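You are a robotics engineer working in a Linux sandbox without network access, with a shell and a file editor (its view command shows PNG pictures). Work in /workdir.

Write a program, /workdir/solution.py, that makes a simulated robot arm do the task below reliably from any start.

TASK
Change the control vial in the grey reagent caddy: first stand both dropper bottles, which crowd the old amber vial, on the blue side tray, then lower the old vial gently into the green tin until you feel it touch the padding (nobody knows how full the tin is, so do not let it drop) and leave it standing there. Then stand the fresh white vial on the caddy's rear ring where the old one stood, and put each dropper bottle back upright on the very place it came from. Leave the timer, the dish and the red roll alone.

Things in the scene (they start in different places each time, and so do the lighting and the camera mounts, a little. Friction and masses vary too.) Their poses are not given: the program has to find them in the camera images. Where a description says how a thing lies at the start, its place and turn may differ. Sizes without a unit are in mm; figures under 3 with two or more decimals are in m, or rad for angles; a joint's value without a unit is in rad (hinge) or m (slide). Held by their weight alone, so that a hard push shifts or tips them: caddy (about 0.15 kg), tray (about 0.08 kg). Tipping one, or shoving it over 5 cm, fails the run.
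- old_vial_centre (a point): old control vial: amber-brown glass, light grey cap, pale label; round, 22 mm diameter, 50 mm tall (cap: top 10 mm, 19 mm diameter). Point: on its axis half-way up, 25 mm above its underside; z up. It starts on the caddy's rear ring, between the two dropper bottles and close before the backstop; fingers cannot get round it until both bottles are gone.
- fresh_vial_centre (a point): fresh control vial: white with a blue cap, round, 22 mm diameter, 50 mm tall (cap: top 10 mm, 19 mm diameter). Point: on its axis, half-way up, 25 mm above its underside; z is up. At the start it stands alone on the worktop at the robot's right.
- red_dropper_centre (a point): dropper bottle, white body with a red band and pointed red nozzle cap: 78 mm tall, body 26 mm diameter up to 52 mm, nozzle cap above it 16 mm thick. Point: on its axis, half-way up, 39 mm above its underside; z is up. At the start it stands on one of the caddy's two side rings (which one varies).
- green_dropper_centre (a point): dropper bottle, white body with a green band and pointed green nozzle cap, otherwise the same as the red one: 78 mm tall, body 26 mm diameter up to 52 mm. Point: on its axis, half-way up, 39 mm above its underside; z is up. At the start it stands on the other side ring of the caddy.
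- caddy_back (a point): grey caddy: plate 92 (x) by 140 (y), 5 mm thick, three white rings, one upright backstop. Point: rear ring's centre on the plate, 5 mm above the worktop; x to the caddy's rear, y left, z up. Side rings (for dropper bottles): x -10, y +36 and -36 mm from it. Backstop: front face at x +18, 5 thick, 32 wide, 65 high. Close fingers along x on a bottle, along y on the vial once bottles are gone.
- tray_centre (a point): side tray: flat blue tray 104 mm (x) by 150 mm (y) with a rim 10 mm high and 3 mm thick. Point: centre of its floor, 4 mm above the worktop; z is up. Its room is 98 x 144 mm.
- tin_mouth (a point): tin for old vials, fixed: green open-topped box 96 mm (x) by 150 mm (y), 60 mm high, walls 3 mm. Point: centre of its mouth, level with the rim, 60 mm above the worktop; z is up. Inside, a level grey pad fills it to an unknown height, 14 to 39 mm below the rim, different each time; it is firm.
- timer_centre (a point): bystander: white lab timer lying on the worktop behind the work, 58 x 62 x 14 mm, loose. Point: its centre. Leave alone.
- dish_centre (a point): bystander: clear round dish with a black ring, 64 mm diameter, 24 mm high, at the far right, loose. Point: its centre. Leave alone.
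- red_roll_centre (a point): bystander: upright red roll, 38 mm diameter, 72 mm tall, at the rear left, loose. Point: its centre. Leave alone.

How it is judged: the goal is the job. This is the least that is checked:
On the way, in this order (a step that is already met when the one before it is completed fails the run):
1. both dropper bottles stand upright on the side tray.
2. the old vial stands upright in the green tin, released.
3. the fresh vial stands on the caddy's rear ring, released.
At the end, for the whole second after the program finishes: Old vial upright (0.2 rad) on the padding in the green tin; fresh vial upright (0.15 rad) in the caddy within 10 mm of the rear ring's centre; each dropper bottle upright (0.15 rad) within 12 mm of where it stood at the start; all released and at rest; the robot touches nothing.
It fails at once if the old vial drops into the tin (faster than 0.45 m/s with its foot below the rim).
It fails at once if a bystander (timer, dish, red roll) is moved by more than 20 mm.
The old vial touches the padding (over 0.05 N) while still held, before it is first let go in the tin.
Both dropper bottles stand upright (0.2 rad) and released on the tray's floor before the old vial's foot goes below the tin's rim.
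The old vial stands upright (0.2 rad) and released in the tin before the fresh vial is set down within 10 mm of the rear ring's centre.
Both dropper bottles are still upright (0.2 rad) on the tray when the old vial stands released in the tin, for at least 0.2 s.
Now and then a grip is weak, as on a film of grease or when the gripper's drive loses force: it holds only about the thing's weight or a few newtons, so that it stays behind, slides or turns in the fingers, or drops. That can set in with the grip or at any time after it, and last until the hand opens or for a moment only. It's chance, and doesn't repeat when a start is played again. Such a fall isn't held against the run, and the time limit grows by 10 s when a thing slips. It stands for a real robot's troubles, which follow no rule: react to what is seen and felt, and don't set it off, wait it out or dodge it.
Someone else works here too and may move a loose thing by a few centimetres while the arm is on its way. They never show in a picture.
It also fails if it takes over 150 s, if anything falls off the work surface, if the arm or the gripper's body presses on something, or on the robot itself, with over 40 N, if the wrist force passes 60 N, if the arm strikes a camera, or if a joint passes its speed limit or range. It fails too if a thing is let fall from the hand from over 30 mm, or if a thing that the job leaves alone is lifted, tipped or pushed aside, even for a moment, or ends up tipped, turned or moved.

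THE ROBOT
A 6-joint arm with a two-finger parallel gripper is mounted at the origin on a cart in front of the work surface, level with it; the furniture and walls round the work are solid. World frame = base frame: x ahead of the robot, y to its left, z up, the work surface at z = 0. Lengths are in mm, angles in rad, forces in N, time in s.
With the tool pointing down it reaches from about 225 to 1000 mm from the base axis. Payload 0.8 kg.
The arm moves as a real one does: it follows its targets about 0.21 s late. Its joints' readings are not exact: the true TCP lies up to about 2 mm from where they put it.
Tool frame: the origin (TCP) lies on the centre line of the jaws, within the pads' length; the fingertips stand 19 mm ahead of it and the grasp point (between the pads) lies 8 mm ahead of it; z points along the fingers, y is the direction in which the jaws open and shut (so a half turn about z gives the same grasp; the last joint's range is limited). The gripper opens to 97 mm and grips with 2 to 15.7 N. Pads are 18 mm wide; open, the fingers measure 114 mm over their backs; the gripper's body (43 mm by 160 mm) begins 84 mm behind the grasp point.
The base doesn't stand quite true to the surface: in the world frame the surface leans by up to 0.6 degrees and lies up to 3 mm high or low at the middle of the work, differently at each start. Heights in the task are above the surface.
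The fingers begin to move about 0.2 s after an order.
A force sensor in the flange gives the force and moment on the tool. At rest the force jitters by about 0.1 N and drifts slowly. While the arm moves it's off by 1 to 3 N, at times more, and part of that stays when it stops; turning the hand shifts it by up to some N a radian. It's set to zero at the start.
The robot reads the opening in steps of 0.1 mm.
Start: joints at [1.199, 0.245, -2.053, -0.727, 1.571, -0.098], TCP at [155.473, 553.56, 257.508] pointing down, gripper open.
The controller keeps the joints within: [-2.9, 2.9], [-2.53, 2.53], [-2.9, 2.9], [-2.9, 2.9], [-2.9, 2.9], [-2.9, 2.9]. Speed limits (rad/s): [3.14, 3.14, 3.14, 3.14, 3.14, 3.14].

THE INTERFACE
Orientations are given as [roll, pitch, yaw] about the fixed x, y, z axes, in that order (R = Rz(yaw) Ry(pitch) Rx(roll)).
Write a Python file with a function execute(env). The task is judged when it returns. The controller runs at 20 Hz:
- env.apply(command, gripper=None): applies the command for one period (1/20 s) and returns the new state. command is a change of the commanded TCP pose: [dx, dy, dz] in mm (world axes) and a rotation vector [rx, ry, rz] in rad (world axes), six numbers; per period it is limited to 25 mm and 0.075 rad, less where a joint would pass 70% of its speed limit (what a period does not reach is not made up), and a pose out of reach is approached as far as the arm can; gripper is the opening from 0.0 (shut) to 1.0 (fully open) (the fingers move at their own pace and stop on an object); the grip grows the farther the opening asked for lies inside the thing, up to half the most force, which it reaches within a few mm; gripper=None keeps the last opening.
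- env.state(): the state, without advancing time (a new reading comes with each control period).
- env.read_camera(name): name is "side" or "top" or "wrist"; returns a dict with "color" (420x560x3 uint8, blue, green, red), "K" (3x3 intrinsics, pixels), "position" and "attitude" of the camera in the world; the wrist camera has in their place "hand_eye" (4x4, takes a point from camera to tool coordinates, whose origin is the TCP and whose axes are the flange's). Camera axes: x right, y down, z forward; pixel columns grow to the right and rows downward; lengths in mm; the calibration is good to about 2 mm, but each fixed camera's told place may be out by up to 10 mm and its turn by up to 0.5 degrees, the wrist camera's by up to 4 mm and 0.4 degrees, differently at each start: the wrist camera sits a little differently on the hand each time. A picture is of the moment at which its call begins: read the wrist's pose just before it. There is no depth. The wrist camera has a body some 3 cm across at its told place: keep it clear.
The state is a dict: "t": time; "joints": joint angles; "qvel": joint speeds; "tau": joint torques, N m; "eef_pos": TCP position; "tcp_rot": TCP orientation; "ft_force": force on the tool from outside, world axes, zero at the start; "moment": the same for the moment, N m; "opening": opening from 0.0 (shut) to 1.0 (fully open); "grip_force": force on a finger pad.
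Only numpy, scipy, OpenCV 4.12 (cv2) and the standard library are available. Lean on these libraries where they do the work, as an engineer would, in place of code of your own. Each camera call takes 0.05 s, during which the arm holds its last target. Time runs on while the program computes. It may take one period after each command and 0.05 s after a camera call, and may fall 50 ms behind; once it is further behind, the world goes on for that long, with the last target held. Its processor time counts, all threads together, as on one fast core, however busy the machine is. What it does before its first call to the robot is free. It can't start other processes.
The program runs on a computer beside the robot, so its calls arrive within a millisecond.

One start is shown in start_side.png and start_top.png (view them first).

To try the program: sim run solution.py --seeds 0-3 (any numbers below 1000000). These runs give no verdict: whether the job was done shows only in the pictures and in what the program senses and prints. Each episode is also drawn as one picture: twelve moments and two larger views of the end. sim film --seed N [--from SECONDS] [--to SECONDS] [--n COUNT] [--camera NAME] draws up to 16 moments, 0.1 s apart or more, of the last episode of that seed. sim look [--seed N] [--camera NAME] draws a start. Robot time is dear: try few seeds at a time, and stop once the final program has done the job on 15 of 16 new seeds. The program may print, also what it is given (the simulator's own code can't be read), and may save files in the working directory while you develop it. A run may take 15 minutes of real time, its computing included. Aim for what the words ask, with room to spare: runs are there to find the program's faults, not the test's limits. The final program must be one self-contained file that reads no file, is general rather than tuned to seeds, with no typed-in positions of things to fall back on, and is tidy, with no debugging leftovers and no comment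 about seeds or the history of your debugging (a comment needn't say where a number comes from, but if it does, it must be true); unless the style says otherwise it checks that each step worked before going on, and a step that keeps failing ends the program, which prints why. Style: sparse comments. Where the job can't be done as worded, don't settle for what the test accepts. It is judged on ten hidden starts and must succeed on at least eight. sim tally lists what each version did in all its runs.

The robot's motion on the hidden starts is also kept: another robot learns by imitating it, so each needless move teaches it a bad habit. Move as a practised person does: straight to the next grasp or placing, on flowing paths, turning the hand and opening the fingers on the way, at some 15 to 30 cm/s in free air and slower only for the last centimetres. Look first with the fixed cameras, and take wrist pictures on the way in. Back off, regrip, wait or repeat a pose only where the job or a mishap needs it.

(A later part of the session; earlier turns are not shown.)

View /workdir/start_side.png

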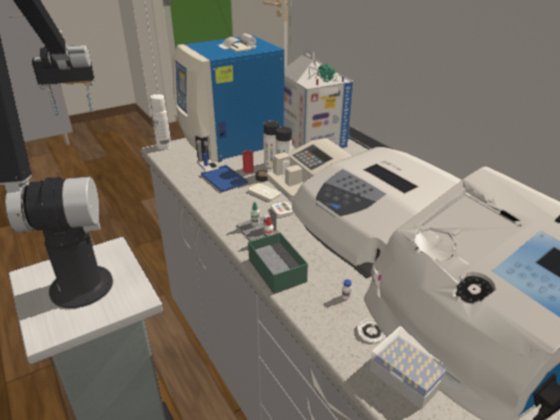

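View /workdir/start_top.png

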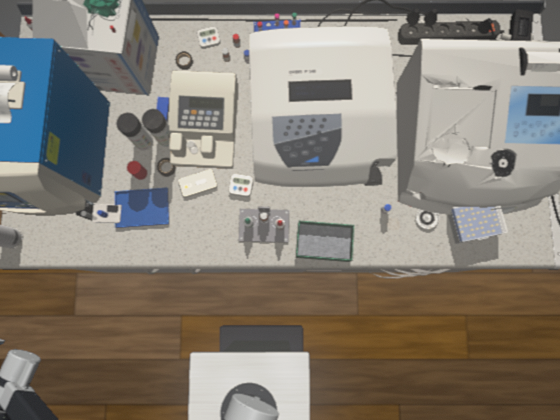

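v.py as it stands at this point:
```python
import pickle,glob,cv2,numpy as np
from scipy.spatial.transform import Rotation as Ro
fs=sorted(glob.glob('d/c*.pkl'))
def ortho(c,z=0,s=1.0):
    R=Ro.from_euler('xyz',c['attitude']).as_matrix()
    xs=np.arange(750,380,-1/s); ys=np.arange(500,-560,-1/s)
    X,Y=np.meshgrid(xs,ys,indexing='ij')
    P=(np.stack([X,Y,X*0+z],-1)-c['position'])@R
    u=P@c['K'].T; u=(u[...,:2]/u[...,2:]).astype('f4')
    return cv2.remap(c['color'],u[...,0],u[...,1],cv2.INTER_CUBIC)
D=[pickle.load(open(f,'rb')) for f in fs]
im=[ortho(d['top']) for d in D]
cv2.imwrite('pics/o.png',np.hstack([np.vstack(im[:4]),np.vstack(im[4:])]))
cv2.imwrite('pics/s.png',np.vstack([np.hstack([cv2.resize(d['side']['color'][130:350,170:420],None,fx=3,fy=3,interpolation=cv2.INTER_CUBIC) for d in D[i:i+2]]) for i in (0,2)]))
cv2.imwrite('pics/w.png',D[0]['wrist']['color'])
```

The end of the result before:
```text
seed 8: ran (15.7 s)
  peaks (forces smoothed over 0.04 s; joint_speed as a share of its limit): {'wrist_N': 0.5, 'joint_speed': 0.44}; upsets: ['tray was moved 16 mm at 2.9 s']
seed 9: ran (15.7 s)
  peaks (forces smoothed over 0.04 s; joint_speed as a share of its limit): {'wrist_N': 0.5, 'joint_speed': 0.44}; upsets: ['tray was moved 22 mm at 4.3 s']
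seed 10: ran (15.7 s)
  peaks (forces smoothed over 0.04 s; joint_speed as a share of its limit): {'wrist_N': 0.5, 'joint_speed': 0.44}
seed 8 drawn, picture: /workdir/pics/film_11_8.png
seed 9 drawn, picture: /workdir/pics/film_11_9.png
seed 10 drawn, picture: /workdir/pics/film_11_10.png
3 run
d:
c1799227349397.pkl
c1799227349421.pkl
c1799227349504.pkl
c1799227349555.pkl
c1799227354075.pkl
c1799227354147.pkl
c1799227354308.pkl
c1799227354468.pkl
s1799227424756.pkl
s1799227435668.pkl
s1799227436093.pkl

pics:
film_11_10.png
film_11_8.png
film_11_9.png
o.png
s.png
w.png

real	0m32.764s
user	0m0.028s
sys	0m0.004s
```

```bash
cd /workdir; cat > v.py <<'E'
import pickle,glob,cv2,numpy as np
fs=sorted(glob.glob('d/s*.pkl'))
for k,f in enumerate(fs):
    d=pickle.load(open(f,'rb'))
    ims=[]
    for i,(s,c) in enumerate(d['I']):
        im=c['color'].copy(); cv2.putText(im,'%d %s'%(i,np.round(s['eef_pos'])),(5,15),0,.5,(0,0,255),1); ims.append(im)
    ims=ims[3:23]
    cv2.imwrite('pics/w%d.png'%k,np.vstack([np.hstack(ims[i:i+4]) for i in range(0,20,4)]))
print(len(d['I']))
np.set_printoptions(precision=2,suppress=True,linewidth=200)
for s,p,g in d['L'][::3]: print('%.2f'%s['t'],s['eef_pos'],s['eef_pos']-p,s['ft_force'],g,'%.3f'%s['opening'],s['grip_force'])
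E
python3 v.py
```

View /workdir/pics/w0.png

View /workdir/pics/film_11_8.png

```text
24
0.15 [155.3  553.12 256.72] [-0.34  0.38  0.11] [-0.14 -0.12 -0.17] 1.0 1.000 0.0
0.30 [155.3  553.12 256.72] [-5.17  5.7   1.58] [ 0.02  0.1  -0.06] 1.0 1.000 0.0
0.45 [158.61 550.91 255.56] [-11.86  14.49   3.46] [-0.5   2.19 -0.08] 1.0 1.000 0.0
0.60 [167.25 540.84 252.65] [-17.65  20.29   4.95] [-0.34  0.85 -0.88] 1.0 1.000 0.0
0.80 [183.06 523.58 248.92] [-19.96  22.96   6.74] [ 0.19  0.88 -0.2 ] 1.0 1.000 0.0
0.95 [198.25 507.27 244.62] [-25.84  29.83   8.86] [ 0.41  1.85 -0.12] 1.0 1.000 0.0
1.10 [217.72 486.08 238.74] [-29.67  34.24  10.07] [ 0.32  1.26 -0.27] 1.0 1.000 0.0
1.30 [245.58 455.2  230.12] [-26.57  30.6    9.  ] [ 1.68  1.13 -0.25] 1.0 1.000 0.0
1.45 [265.77 433.39 224.28] [-31.87  36.84  10.92] [-0.44  0.5   0.43] 1.0 1.000 0.0
1.60 [289.55 407.32 217.31] [-33.6   38.81  11.72] [ 1.35 -0.08  0.18] 1.0 1.000 0.0
1.80 [322.62 371.29 210.9 ] [-25.29  30.01  12.85] [1.58 0.5  0.59] 1.0 1.000 0.0
1.95 [342.47 349.34 205.75] [-28.72  33.67  14.79] [1.41 0.11 0.15] 1.0 1.000 0.0
2.10 [363.99 325.72 199.21] [-28.28  33.23  14.68] [ 0.96  0.92 -1.96] 1.0 1.000 0.0
2.25 [385.19 302.32 192.71] [-25.2   29.75  13.69] [ 2.21  0.64 -0.47] 1.0 1.000 0.0
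2.45 [406.64 277.11 185.29] [-18.18  20.42  10.67] [ 1.6   0.08 -0.22] 1.0 1.000 0.0
2.60 [418.12 261.6  180.07] [-16.7   15.91   8.49] [ 1.54 -0.66 -1.16] 1.0 1.000 0.0
2.75 [427.29 249.04 174.87] [-12.37   8.67   4.77] [ 0.19 -0.31 -0.67] 1.0 1.000 0.0
2.95 [437.06 241.86 171.66] [-2.94  1.86  1.66] [ 1.81 -0.73 -0.44] 0.5 1.000 0.0
3.10 [439.11 240.73 170.97] [-0.89  0.73  0.97] [ 1.51 -0.47 -0.06] 0.5 0.967 0.0
3.25 [439.74 240.58 170.85] [-0.26  0.58  0.85] [ 1.61 -0.2   0.19] 0.5 0.759 0.0
3.40 [439.97 240.54 170.81] [-0.03  0.54  0.81] [ 1.44 -0.32  0.17] 0.5 0.540 0.0
3.60 [440.11 240.47 170.79] [0.05 2.23 0.92] [ 1.63 -0.14  0.1 ] 0.5 0.501 0.0
3.75 [441.07 239.18 170.97] [0.68 9.81 1.75] [ 1.98 -0.26 -0.21] 0.5 0.500 0.0
3.90 [444.13 233.39 171.06] [ 3.16 19.63  3.01] [ 2.36  0.19 -0.1 ] 0.5 0.500 0.0
4.10 [442.19 216.52 167.07] [ 0.42 24.32  0.61] [ 1.46  0.47 -0.9 ] 0.5 0.500 0.0
4.25 [442.47 198.81 166.92] [-0.29 33.29  2.43] [ 1.91 -0.14 -0.53] 0.5 0.500 0.0
4.45 [443.62 165.93 165.02] [-0.29 31.42  2.83] [ 2.71 -1.    0.16] 0.5 0.500 0.0
4.60 [444.58 142.09 163.34] [-0.61 42.09  3.71] [1.19 0.31 1.57] 0.5 0.500 0.0
4.75 [445.85 111.61 161.09] [-0.71 48.83  4.22] [ 1.94  0.71 -1.27] 0.5 0.500 0.0
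4.95 [447.44  67.15 157.92] [-0.57 43.47  3.95] [ 1.13  1.08 -0.35] 0.5 0.500 0.0
5.10 [448.94  35.44 157.12] [-0.56 51.94  6.12] [ 0.91  0.65 -0.79] 0.5 0.500 0.0
5.25 [450.9   -1.98 156.82] [-0.1  54.98  8.82] [ 2.28  0.98 -1.18] 0.5 0.500 0.0
5.45 [448.47 -47.84 151.32] [-4.   49.03  6.28] [ 1.69  0.15 -0.48] 0.5 0.500 0.0
5.60 [448.59 -81.82 148.17] [-5.31 53.62  5.98] [ 1.74 -0.98  0.77] 0.5 0.500 0.0
5.80 [ 451.23 -130.82  145.08] [-4.03 41.02  5.59] [ 2.12  1.27 -0.28] 0.5 0.500 0.0
5.95 [ 452.23 -160.18  143.13] [-4.26 45.1   6.11] [2.53 0.09 0.28] 0.5 0.500 0.0
6.10 [ 453.51 -191.08  140.96] [-4.08 43.85  6.14] [ 1.05 -0.76  0.89] 0.5 0.500 0.0
6.30 [ 455.17 -228.57  138.04] [-3.34 31.43  5.08] [1.69 0.53 0.65] 0.5 0.500 0.0
6.45 [ 457.33 -250.69  135.58] [-1.91 28.97  4.07] [ 2.28  0.24 -0.03] 0.5 0.500 0.0
6.60 [ 458.91 -271.11  133.3 ] [-0.83 22.01  2.79] [ 2.01 -0.38 -0.07] 0.5 0.500 0.0
6.80 [ 459.73 -289.12  131.51] [-0.25 10.44  1.48] [ 1.5  -0.17 -0.25] 0.5 0.500 0.0
6.95 [ 460.02 -296.01  131.02] [0.02 3.99 1.02] [ 1.81 -0.01  0.11] 0.25 0.500 0.0
7.10 [ 460.14 -298.54  130.85] [0.14 1.46 0.85] [ 1.27  0.88 -0.15] 0.25 0.467 0.0
7.25 [ 460.17 -299.16  130.83] [0.17 0.84 0.83] [ 1.12 -0.42 -1.09] 0.25 0.279 0.0
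7.40 [ 460.15 -299.29  130.8 ] [0.15 0.71 0.8 ] [-0.75  0.07 -0.19] 0.25 0.252 0.0
7.55 [ 460.11 -299.33  130.76] [0.11 0.67 0.76] [-0.24  0.96  0.47] 0.25 0.251 0.0
7.75 [ 460.1  -299.34  130.73] [0.1  0.66 0.73] [-0.55  2.51  0.12] 0.25 0.251 0.0
7.90 [ 460.1  -299.33  130.7 ] [0.1  0.67 0.7 ] [-1.7   2.88 -0.66] 0.25 0.251 0.0
8.05 [ 460.09 -299.33  130.68] [0.09 0.67 0.68] [-1.95  4.29 -0.17] 0.25 0.251 0.0
8.20 [ 460.09 -299.33  130.65] [0.09 0.67 0.65] [-2.83  4.15  0.45] 0.25 0.251 0.0
8.35 [ 460.08 -299.32  130.63] [0.08 0.68 0.63] [-1.67  6.78 -0.31] 0.25 0.251 0.0
8.50 [ 460.08 -299.32  130.61] [0.08 0.68 0.61] [-2.69  7.12 -0.72] 0.25 0.251 0.0
8.70 [ 460.28 -299.48  130.81] [ 0.21 -3.39  0.84] [-1.74  7.49 -0.03] 0.5 0.251 0.0
8.85 [ 460.98 -299.78  131.38] [  0.7  -14.9    1.52] [-2.14  7.54 -0.52] 0.5 0.344 0.0
9.05 [ 460.26 -285.72  127.86] [ -0.35 -18.52  -1.83] [-1.87  7.44 -0.16] 0.5 0.496 0.0
9.20 [ 460.74 -271.3   128.81] [ -0.3  -27.46  -0.67] [-2.66  6.69 -0.52] 0.5 0.500 0.0
9.35 [ 461.44 -250.63  129.78] [ -0.12 -35.     0.56] [-1.71  7.56  0.15] 0.5 0.500 0.0
9.55 [ 462.05 -217.04  129.94] [ -0.11 -33.68   1.02] [-3.38  7.96 -0.47] 0.5 0.500 0.0
9.70 [ 462.8  -191.63  129.84] [ -0.02 -43.77   1.25] [-3.15  6.04  0.06] 0.5 0.500 0.0
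9.85 [ 463.5  -159.14  129.52] [ -0.02 -49.22   1.28] [-1.72  7.05 -0.28] 0.5 0.500 0.0
10.05 [ 464.14 -116.15  129.16] [ -0.11 -45.78   1.29] [-1.62  7.35 -0.39] 0.5 0.500 0.0
10.20 [464.92 -82.3  128.86] [ -0.08 -52.3    1.36] [-1.43  6.85 -0.  ] 0.5 0.500 0.0
10.40 [465.85 -31.42 128.39] [  0.1  -41.79   1.26] [-2.17  9.49  0.26] 0.5 0.500 0.0
10.55 [466.16   0.7  128.25] [ -0.32 -49.22   1.49] [-2.27  7.17 -0.72] 0.5 0.500 0.0
10.70 [464.7   36.75 128.25] [ -2.48 -51.1    1.84] [-2.34  7.34 -0.13] 0.5 0.500 0.0
10.90 [464.15  83.2  129.77] [ -3.69 -40.16   3.69] [-2.6   6.91 -0.81] 0.5 0.500 0.0
11.05 [464.5  112.58 129.6 ] [ -3.94 -43.05   3.82] [-2.    6.83 -1.27] 0.5 0.500 0.0
11.20 [465.12 143.51 129.37] [ -3.84 -40.33   3.85] [-2.65  7.83  0.1 ] 0.5 0.500 0.0
11.40 [465.76 177.57 128.89] [ -3.63 -29.63   3.59] [-1.74  6.74 -0.51] 0.5 0.500 0.0
11.55 [468.07 199.02 127.66] [ -1.65 -25.86   2.52] [-1.74  7.12 -0.27] 0.5 0.500 0.0
11.75 [469.57 222.88 126.24] [ -0.36 -13.2    1.21] [-1.99  7.62  0.23] 0.5 0.500 0.0
11.90 [469.84 232.88 125.86] [-0.16 -7.12  0.86] [-2.45  7.    0.1 ] 0.5 0.500 0.0
12.05 [470.06 238.21 125.79] [ 0.06 -1.79  0.79] [-1.9   6.8  -0.72] 0.0 0.500 0.0
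12.20 [470.14 239.75 125.78] [ 0.14 -0.25  0.78] [-2.54  7.09 -0.12] 0.0 0.406 0.0
12.35 [470.18 240.13 125.79] [0.18 0.13 0.79] [-2.14  7.34  0.23] 0.0 0.183 0.0
12.50 [470.21 240.27 125.8 ] [0.21 0.27 0.8 ] [-1.88  6.89  0.26] 0.0 0.014 0.0
12.65 [470.21 240.35 125.79] [0.21 0.35 0.79] [-2.11  6.74  0.1 ] 0.0 0.005 0.0
12.80 [470.19 240.38 125.78] [0.19 0.38 0.78] [-2.    6.73  0.14] 0.0 0.005 0.0
12.95 [470.19 240.4  125.79] [0.19 0.4  0.79] [-2.11  6.98  0.01] 0.0 0.005 0.0
13.10 [470.2  240.41 125.8 ] [0.2  0.41 0.8 ] [-1.8   6.97  0.01] 0.0 0.005 0.0
13.30 [470.19 240.41 125.79] [0.19 0.41 0.79] [-1.76  6.9   0.14] 1.0 0.005 0.0
13.45 [470.2  240.41 125.79] [0.2  0.41 0.79] [-1.82  6.75 -0.05] 1.0 0.099 0.0
13.60 [470.19 240.41 125.79] [0.19 0.41 0.79] [-2.01  6.71  0.04] 1.0 0.322 0.0
13.75 [470.19 240.42 125.79] [0.19 0.42 0.79] [-1.94  6.87 -0.07] 1.0 0.552 0.0
13.90 [470.19 240.41 125.79] [0.19 0.41 0.79] [-1.92  7.23 -0.14] 1.0 0.782 0.0
14.05 [470.19 240.41 125.79] [0.19 0.41 0.79] [-2.2   6.76 -0.09] 1.0 0.977 0.0
14.20 [470.19 240.41 125.79] [0.19 0.41 0.79] [-1.92  6.79 -0.17] 1.0 1.000 0.0
14.35 [470.19 240.41 125.79] [0.19 0.41 0.79] [-2.26  7.04 -0.03] 1.0 1.000 0.0
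```

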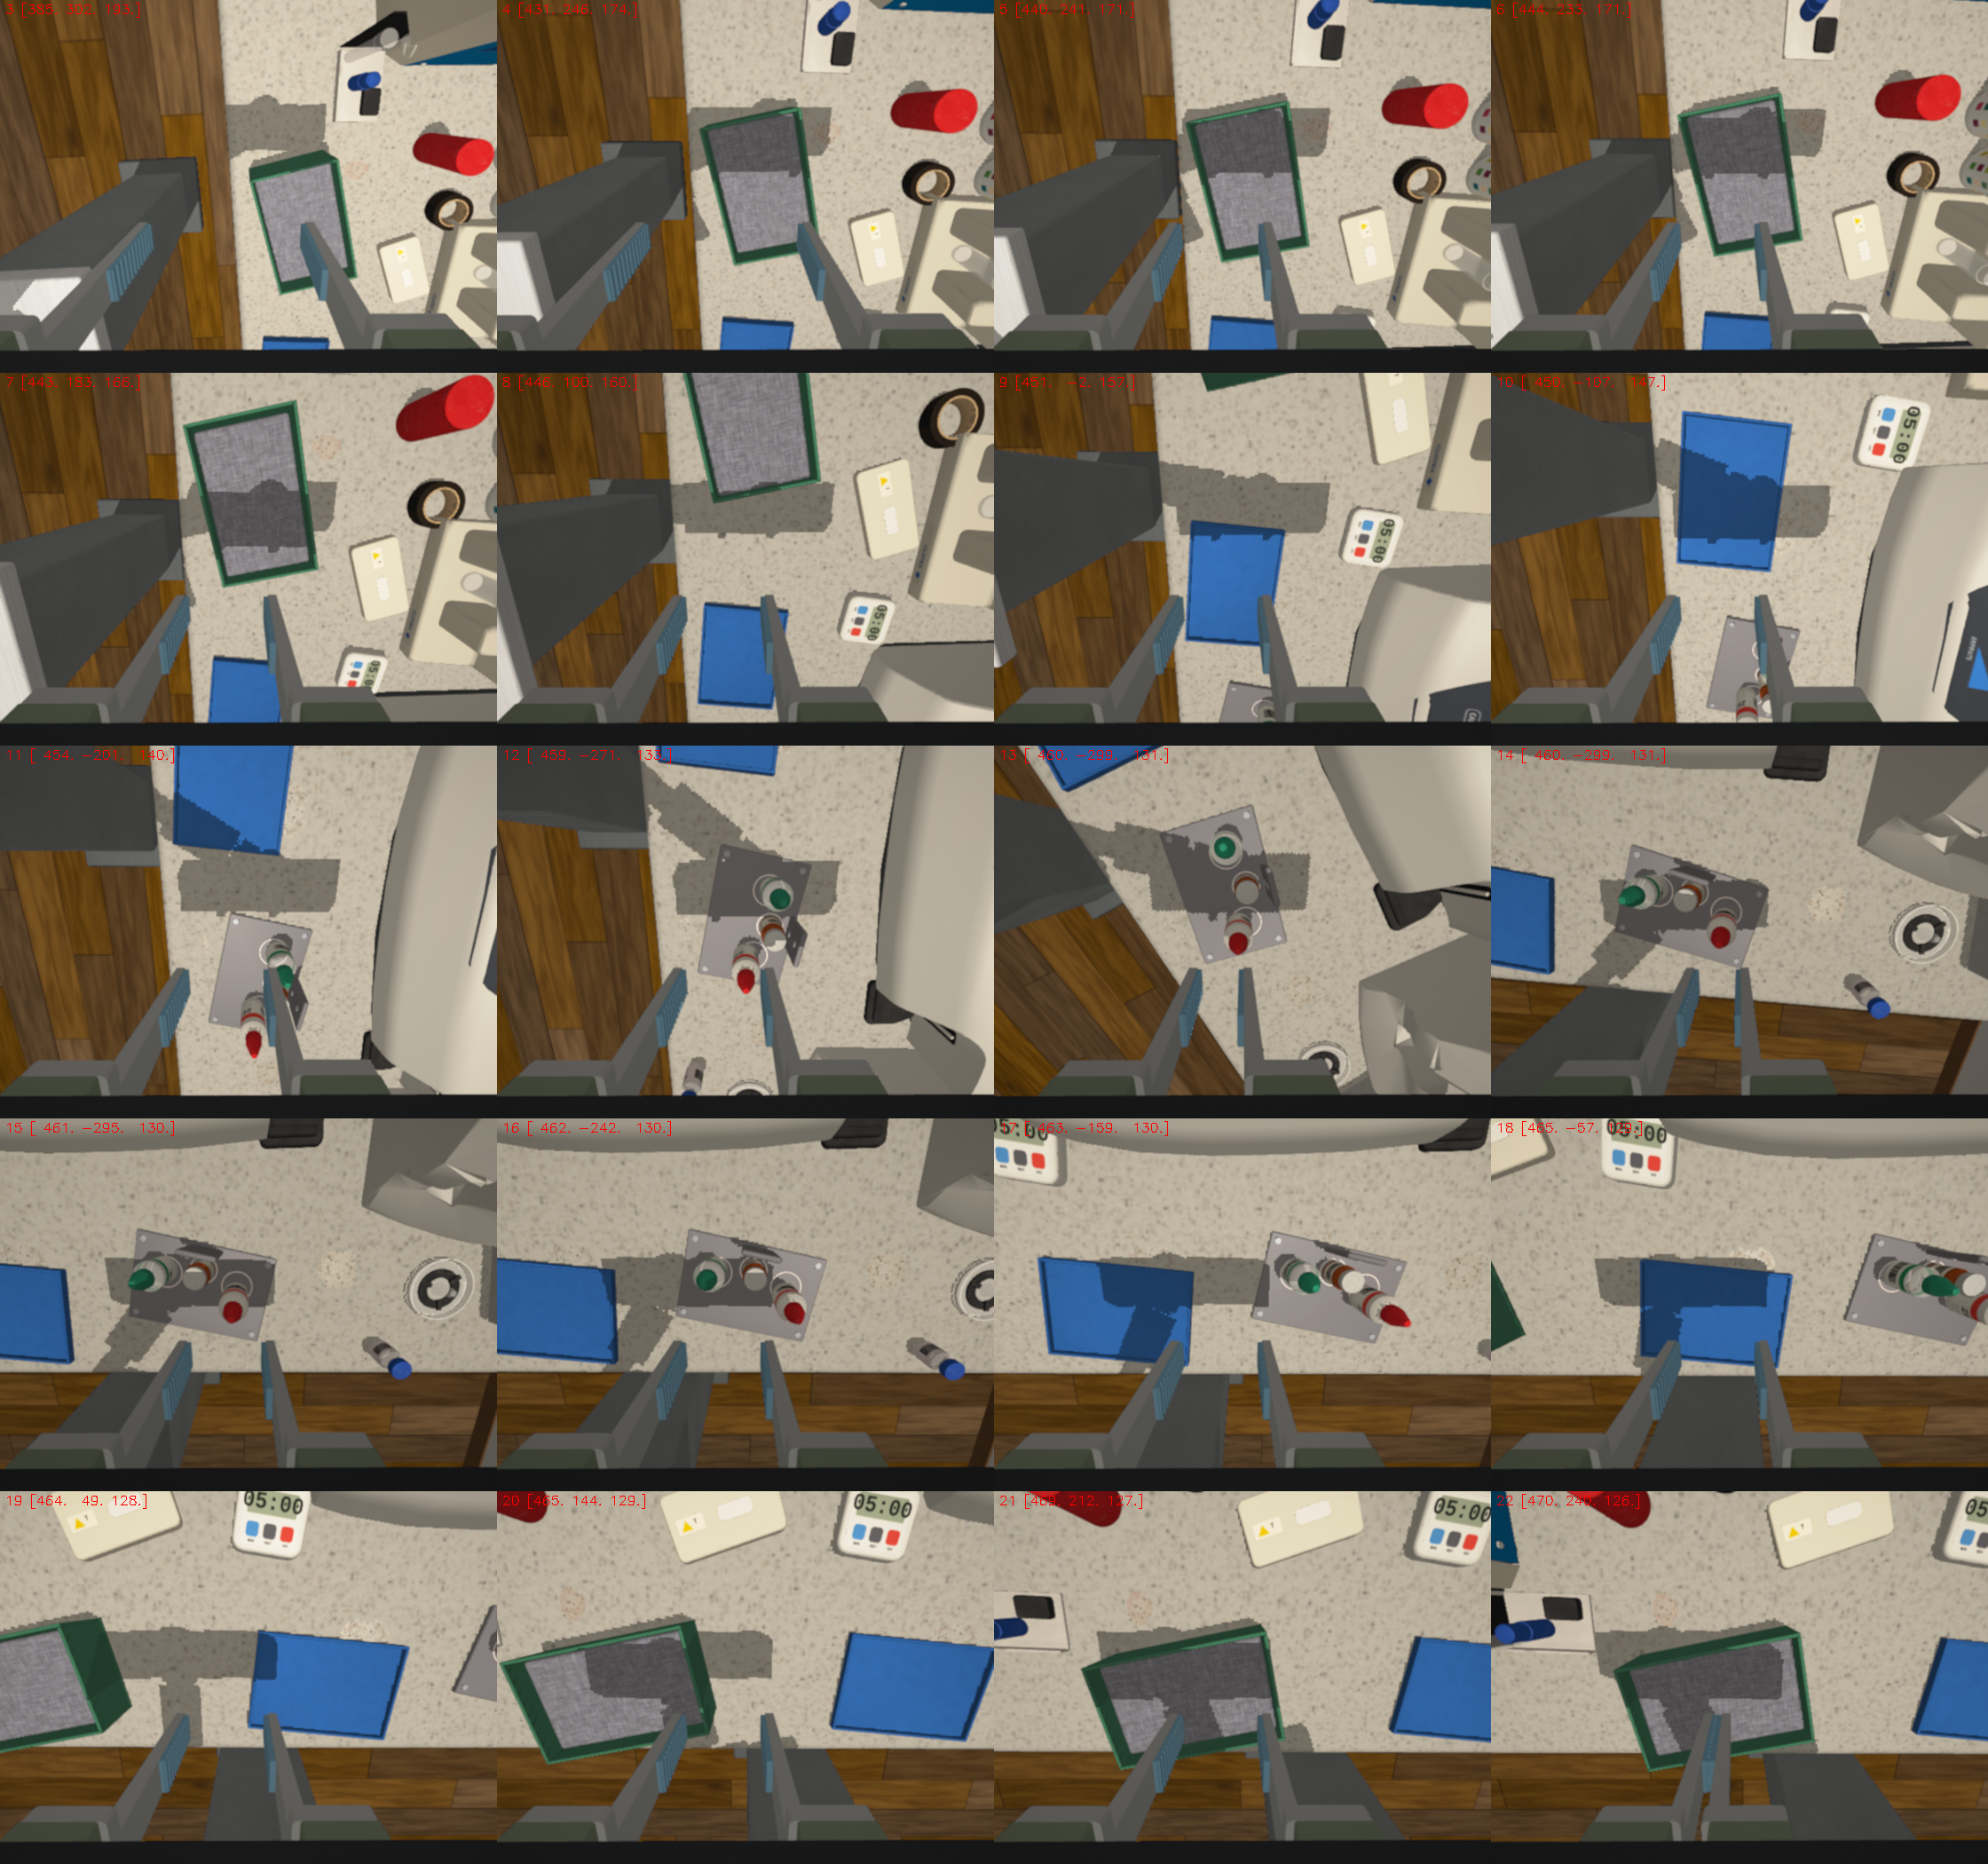

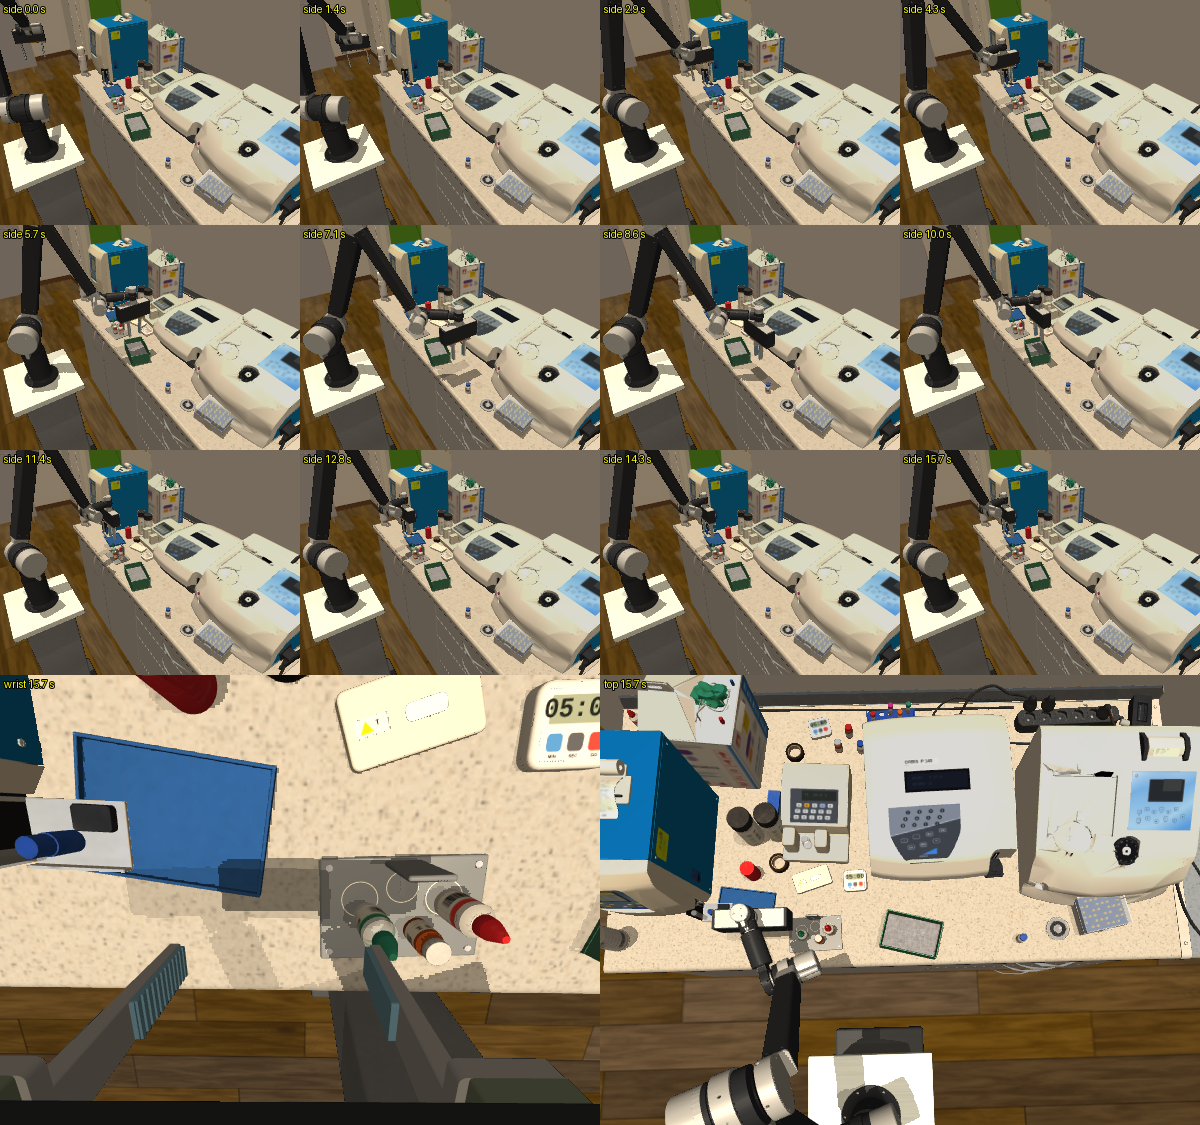

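```bash
cd /workdir; cat > v.py <<'E'
import pickle,glob,cv2,numpy as np
from scipy.spatial.transform import Rotation as Ro
fs=sorted(glob.glob('d/s*.pkl'))
D=[pickle.load(open(f,'rb')) for f in fs]
def P(s,c):
    T=np.eye(4);T[:3,:3]=Ro.from_euler('xyz',s['tcp_rot']).as_matrix();T[:3,3]=s['eef_pos']
    return c['K']@np.linalg.inv(T@c['hand_eye'])[:3]
sift=cv2.SIFT_create(contrastThreshold=.01);bf=cv2.BFMatcher()
pts=[]
for d in D:
    F=[sift.detectAndCompute(cv2.resize(c['color'],None,fx=2,fy=2),None) for s,c in d['I']]
    q=[]
    for i in range(len(F)):
      for j in (i+1,i+2):
        if j>=len(F) or np.linalg.norm(d['I'][i][0]['eef_pos']-d['I'][j][0]['eef_pos'])<25: continue
        m=[a for a,b in bf.knnMatch(F[i][1],F[j][1],k=2) if a.distance<.7*b.distance]
        a=np.array([F[i][0][x.queryIdx].pt for x in m])/2-.25;b=np.array([F[j][0][x.trainIdx].pt for x in m])/2-.25
        P1,P2=P(*d['I'][i]),P(*d['I'][j])
        X=cv2.triangulatePoints(P1,P2,a.T,b.T);X/=X[3]
        u=P1@X;e=np.linalg.norm(u[:2]/u[2]-a.T,axis=0)
        k=(e<1)&(np.linalg.norm(a-b,axis=1)>8); q.append(X[:3,k].T)
    q=np.vstack(q); pts.append(q)
    t=q[(abs(q[:,2])<10)&(q[:,0]>390)]; print(len(t),np.linalg.lstsq(np.c_[t[:,:2]-[500,0],t[:,0]*0+1],t[:,2],rcond=None)[0],t[:,2].std())
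pts=np.vstack(pts)
im=np.zeros((800,2200,3),'u1')
for x,y,z in pts:
    if -10<z<260:
        c=cv2.applyColorMap(np.uint8([[np.clip(z,0,255)]]),cv2.COLORMAP_JET)[0,0]
        cv2.circle(im,(int((550-y)*2),int((780-x)*2)),2,c.tolist(),-1)
for x in range(400,780,50): cv2.putText(im,str(x),(0,(780-x)*2),0,.5,(255,255,255))
for y in range(-500,550,50): cv2.putText(im,str(y),((550-y)*2,790),0,.5,(255,255,255))
for z in range(0,256,25): cv2.putText(im,str(z),(100+z*3,20),0,.7,cv2.applyColorMap(np.uint8([[z]]),cv2.COLORMAP_JET)[0,0].tolist(),2)
cv2.imwrite('pics/pc.png',im)
cv2.imwrite('pics/z.png',np.vstack([np.hstack([cv2.resize(D[k]['I'][i][1]['color'],None,fx=1.8,fy=1.8,interpolation=cv2.INTER_CUBIC) for k,i in r]) for r in [[(0,3),(0,16)],[(1,22),(2,22)]]]))
E
python3 v.py
```

View /workdir/pics/pc.png

View /workdir/pics/z.png

```text
13530 [-0.00197673  0.00306434  1.18217742] 1.9881509737360388
10739 [-1.53759105e-03 -2.19737670e-04  1.82728136e+00] 2.440745140611415
10647 [-9.57902197e-04  1.42113121e-03  2.72145130e+00] 2.793539660859324
```

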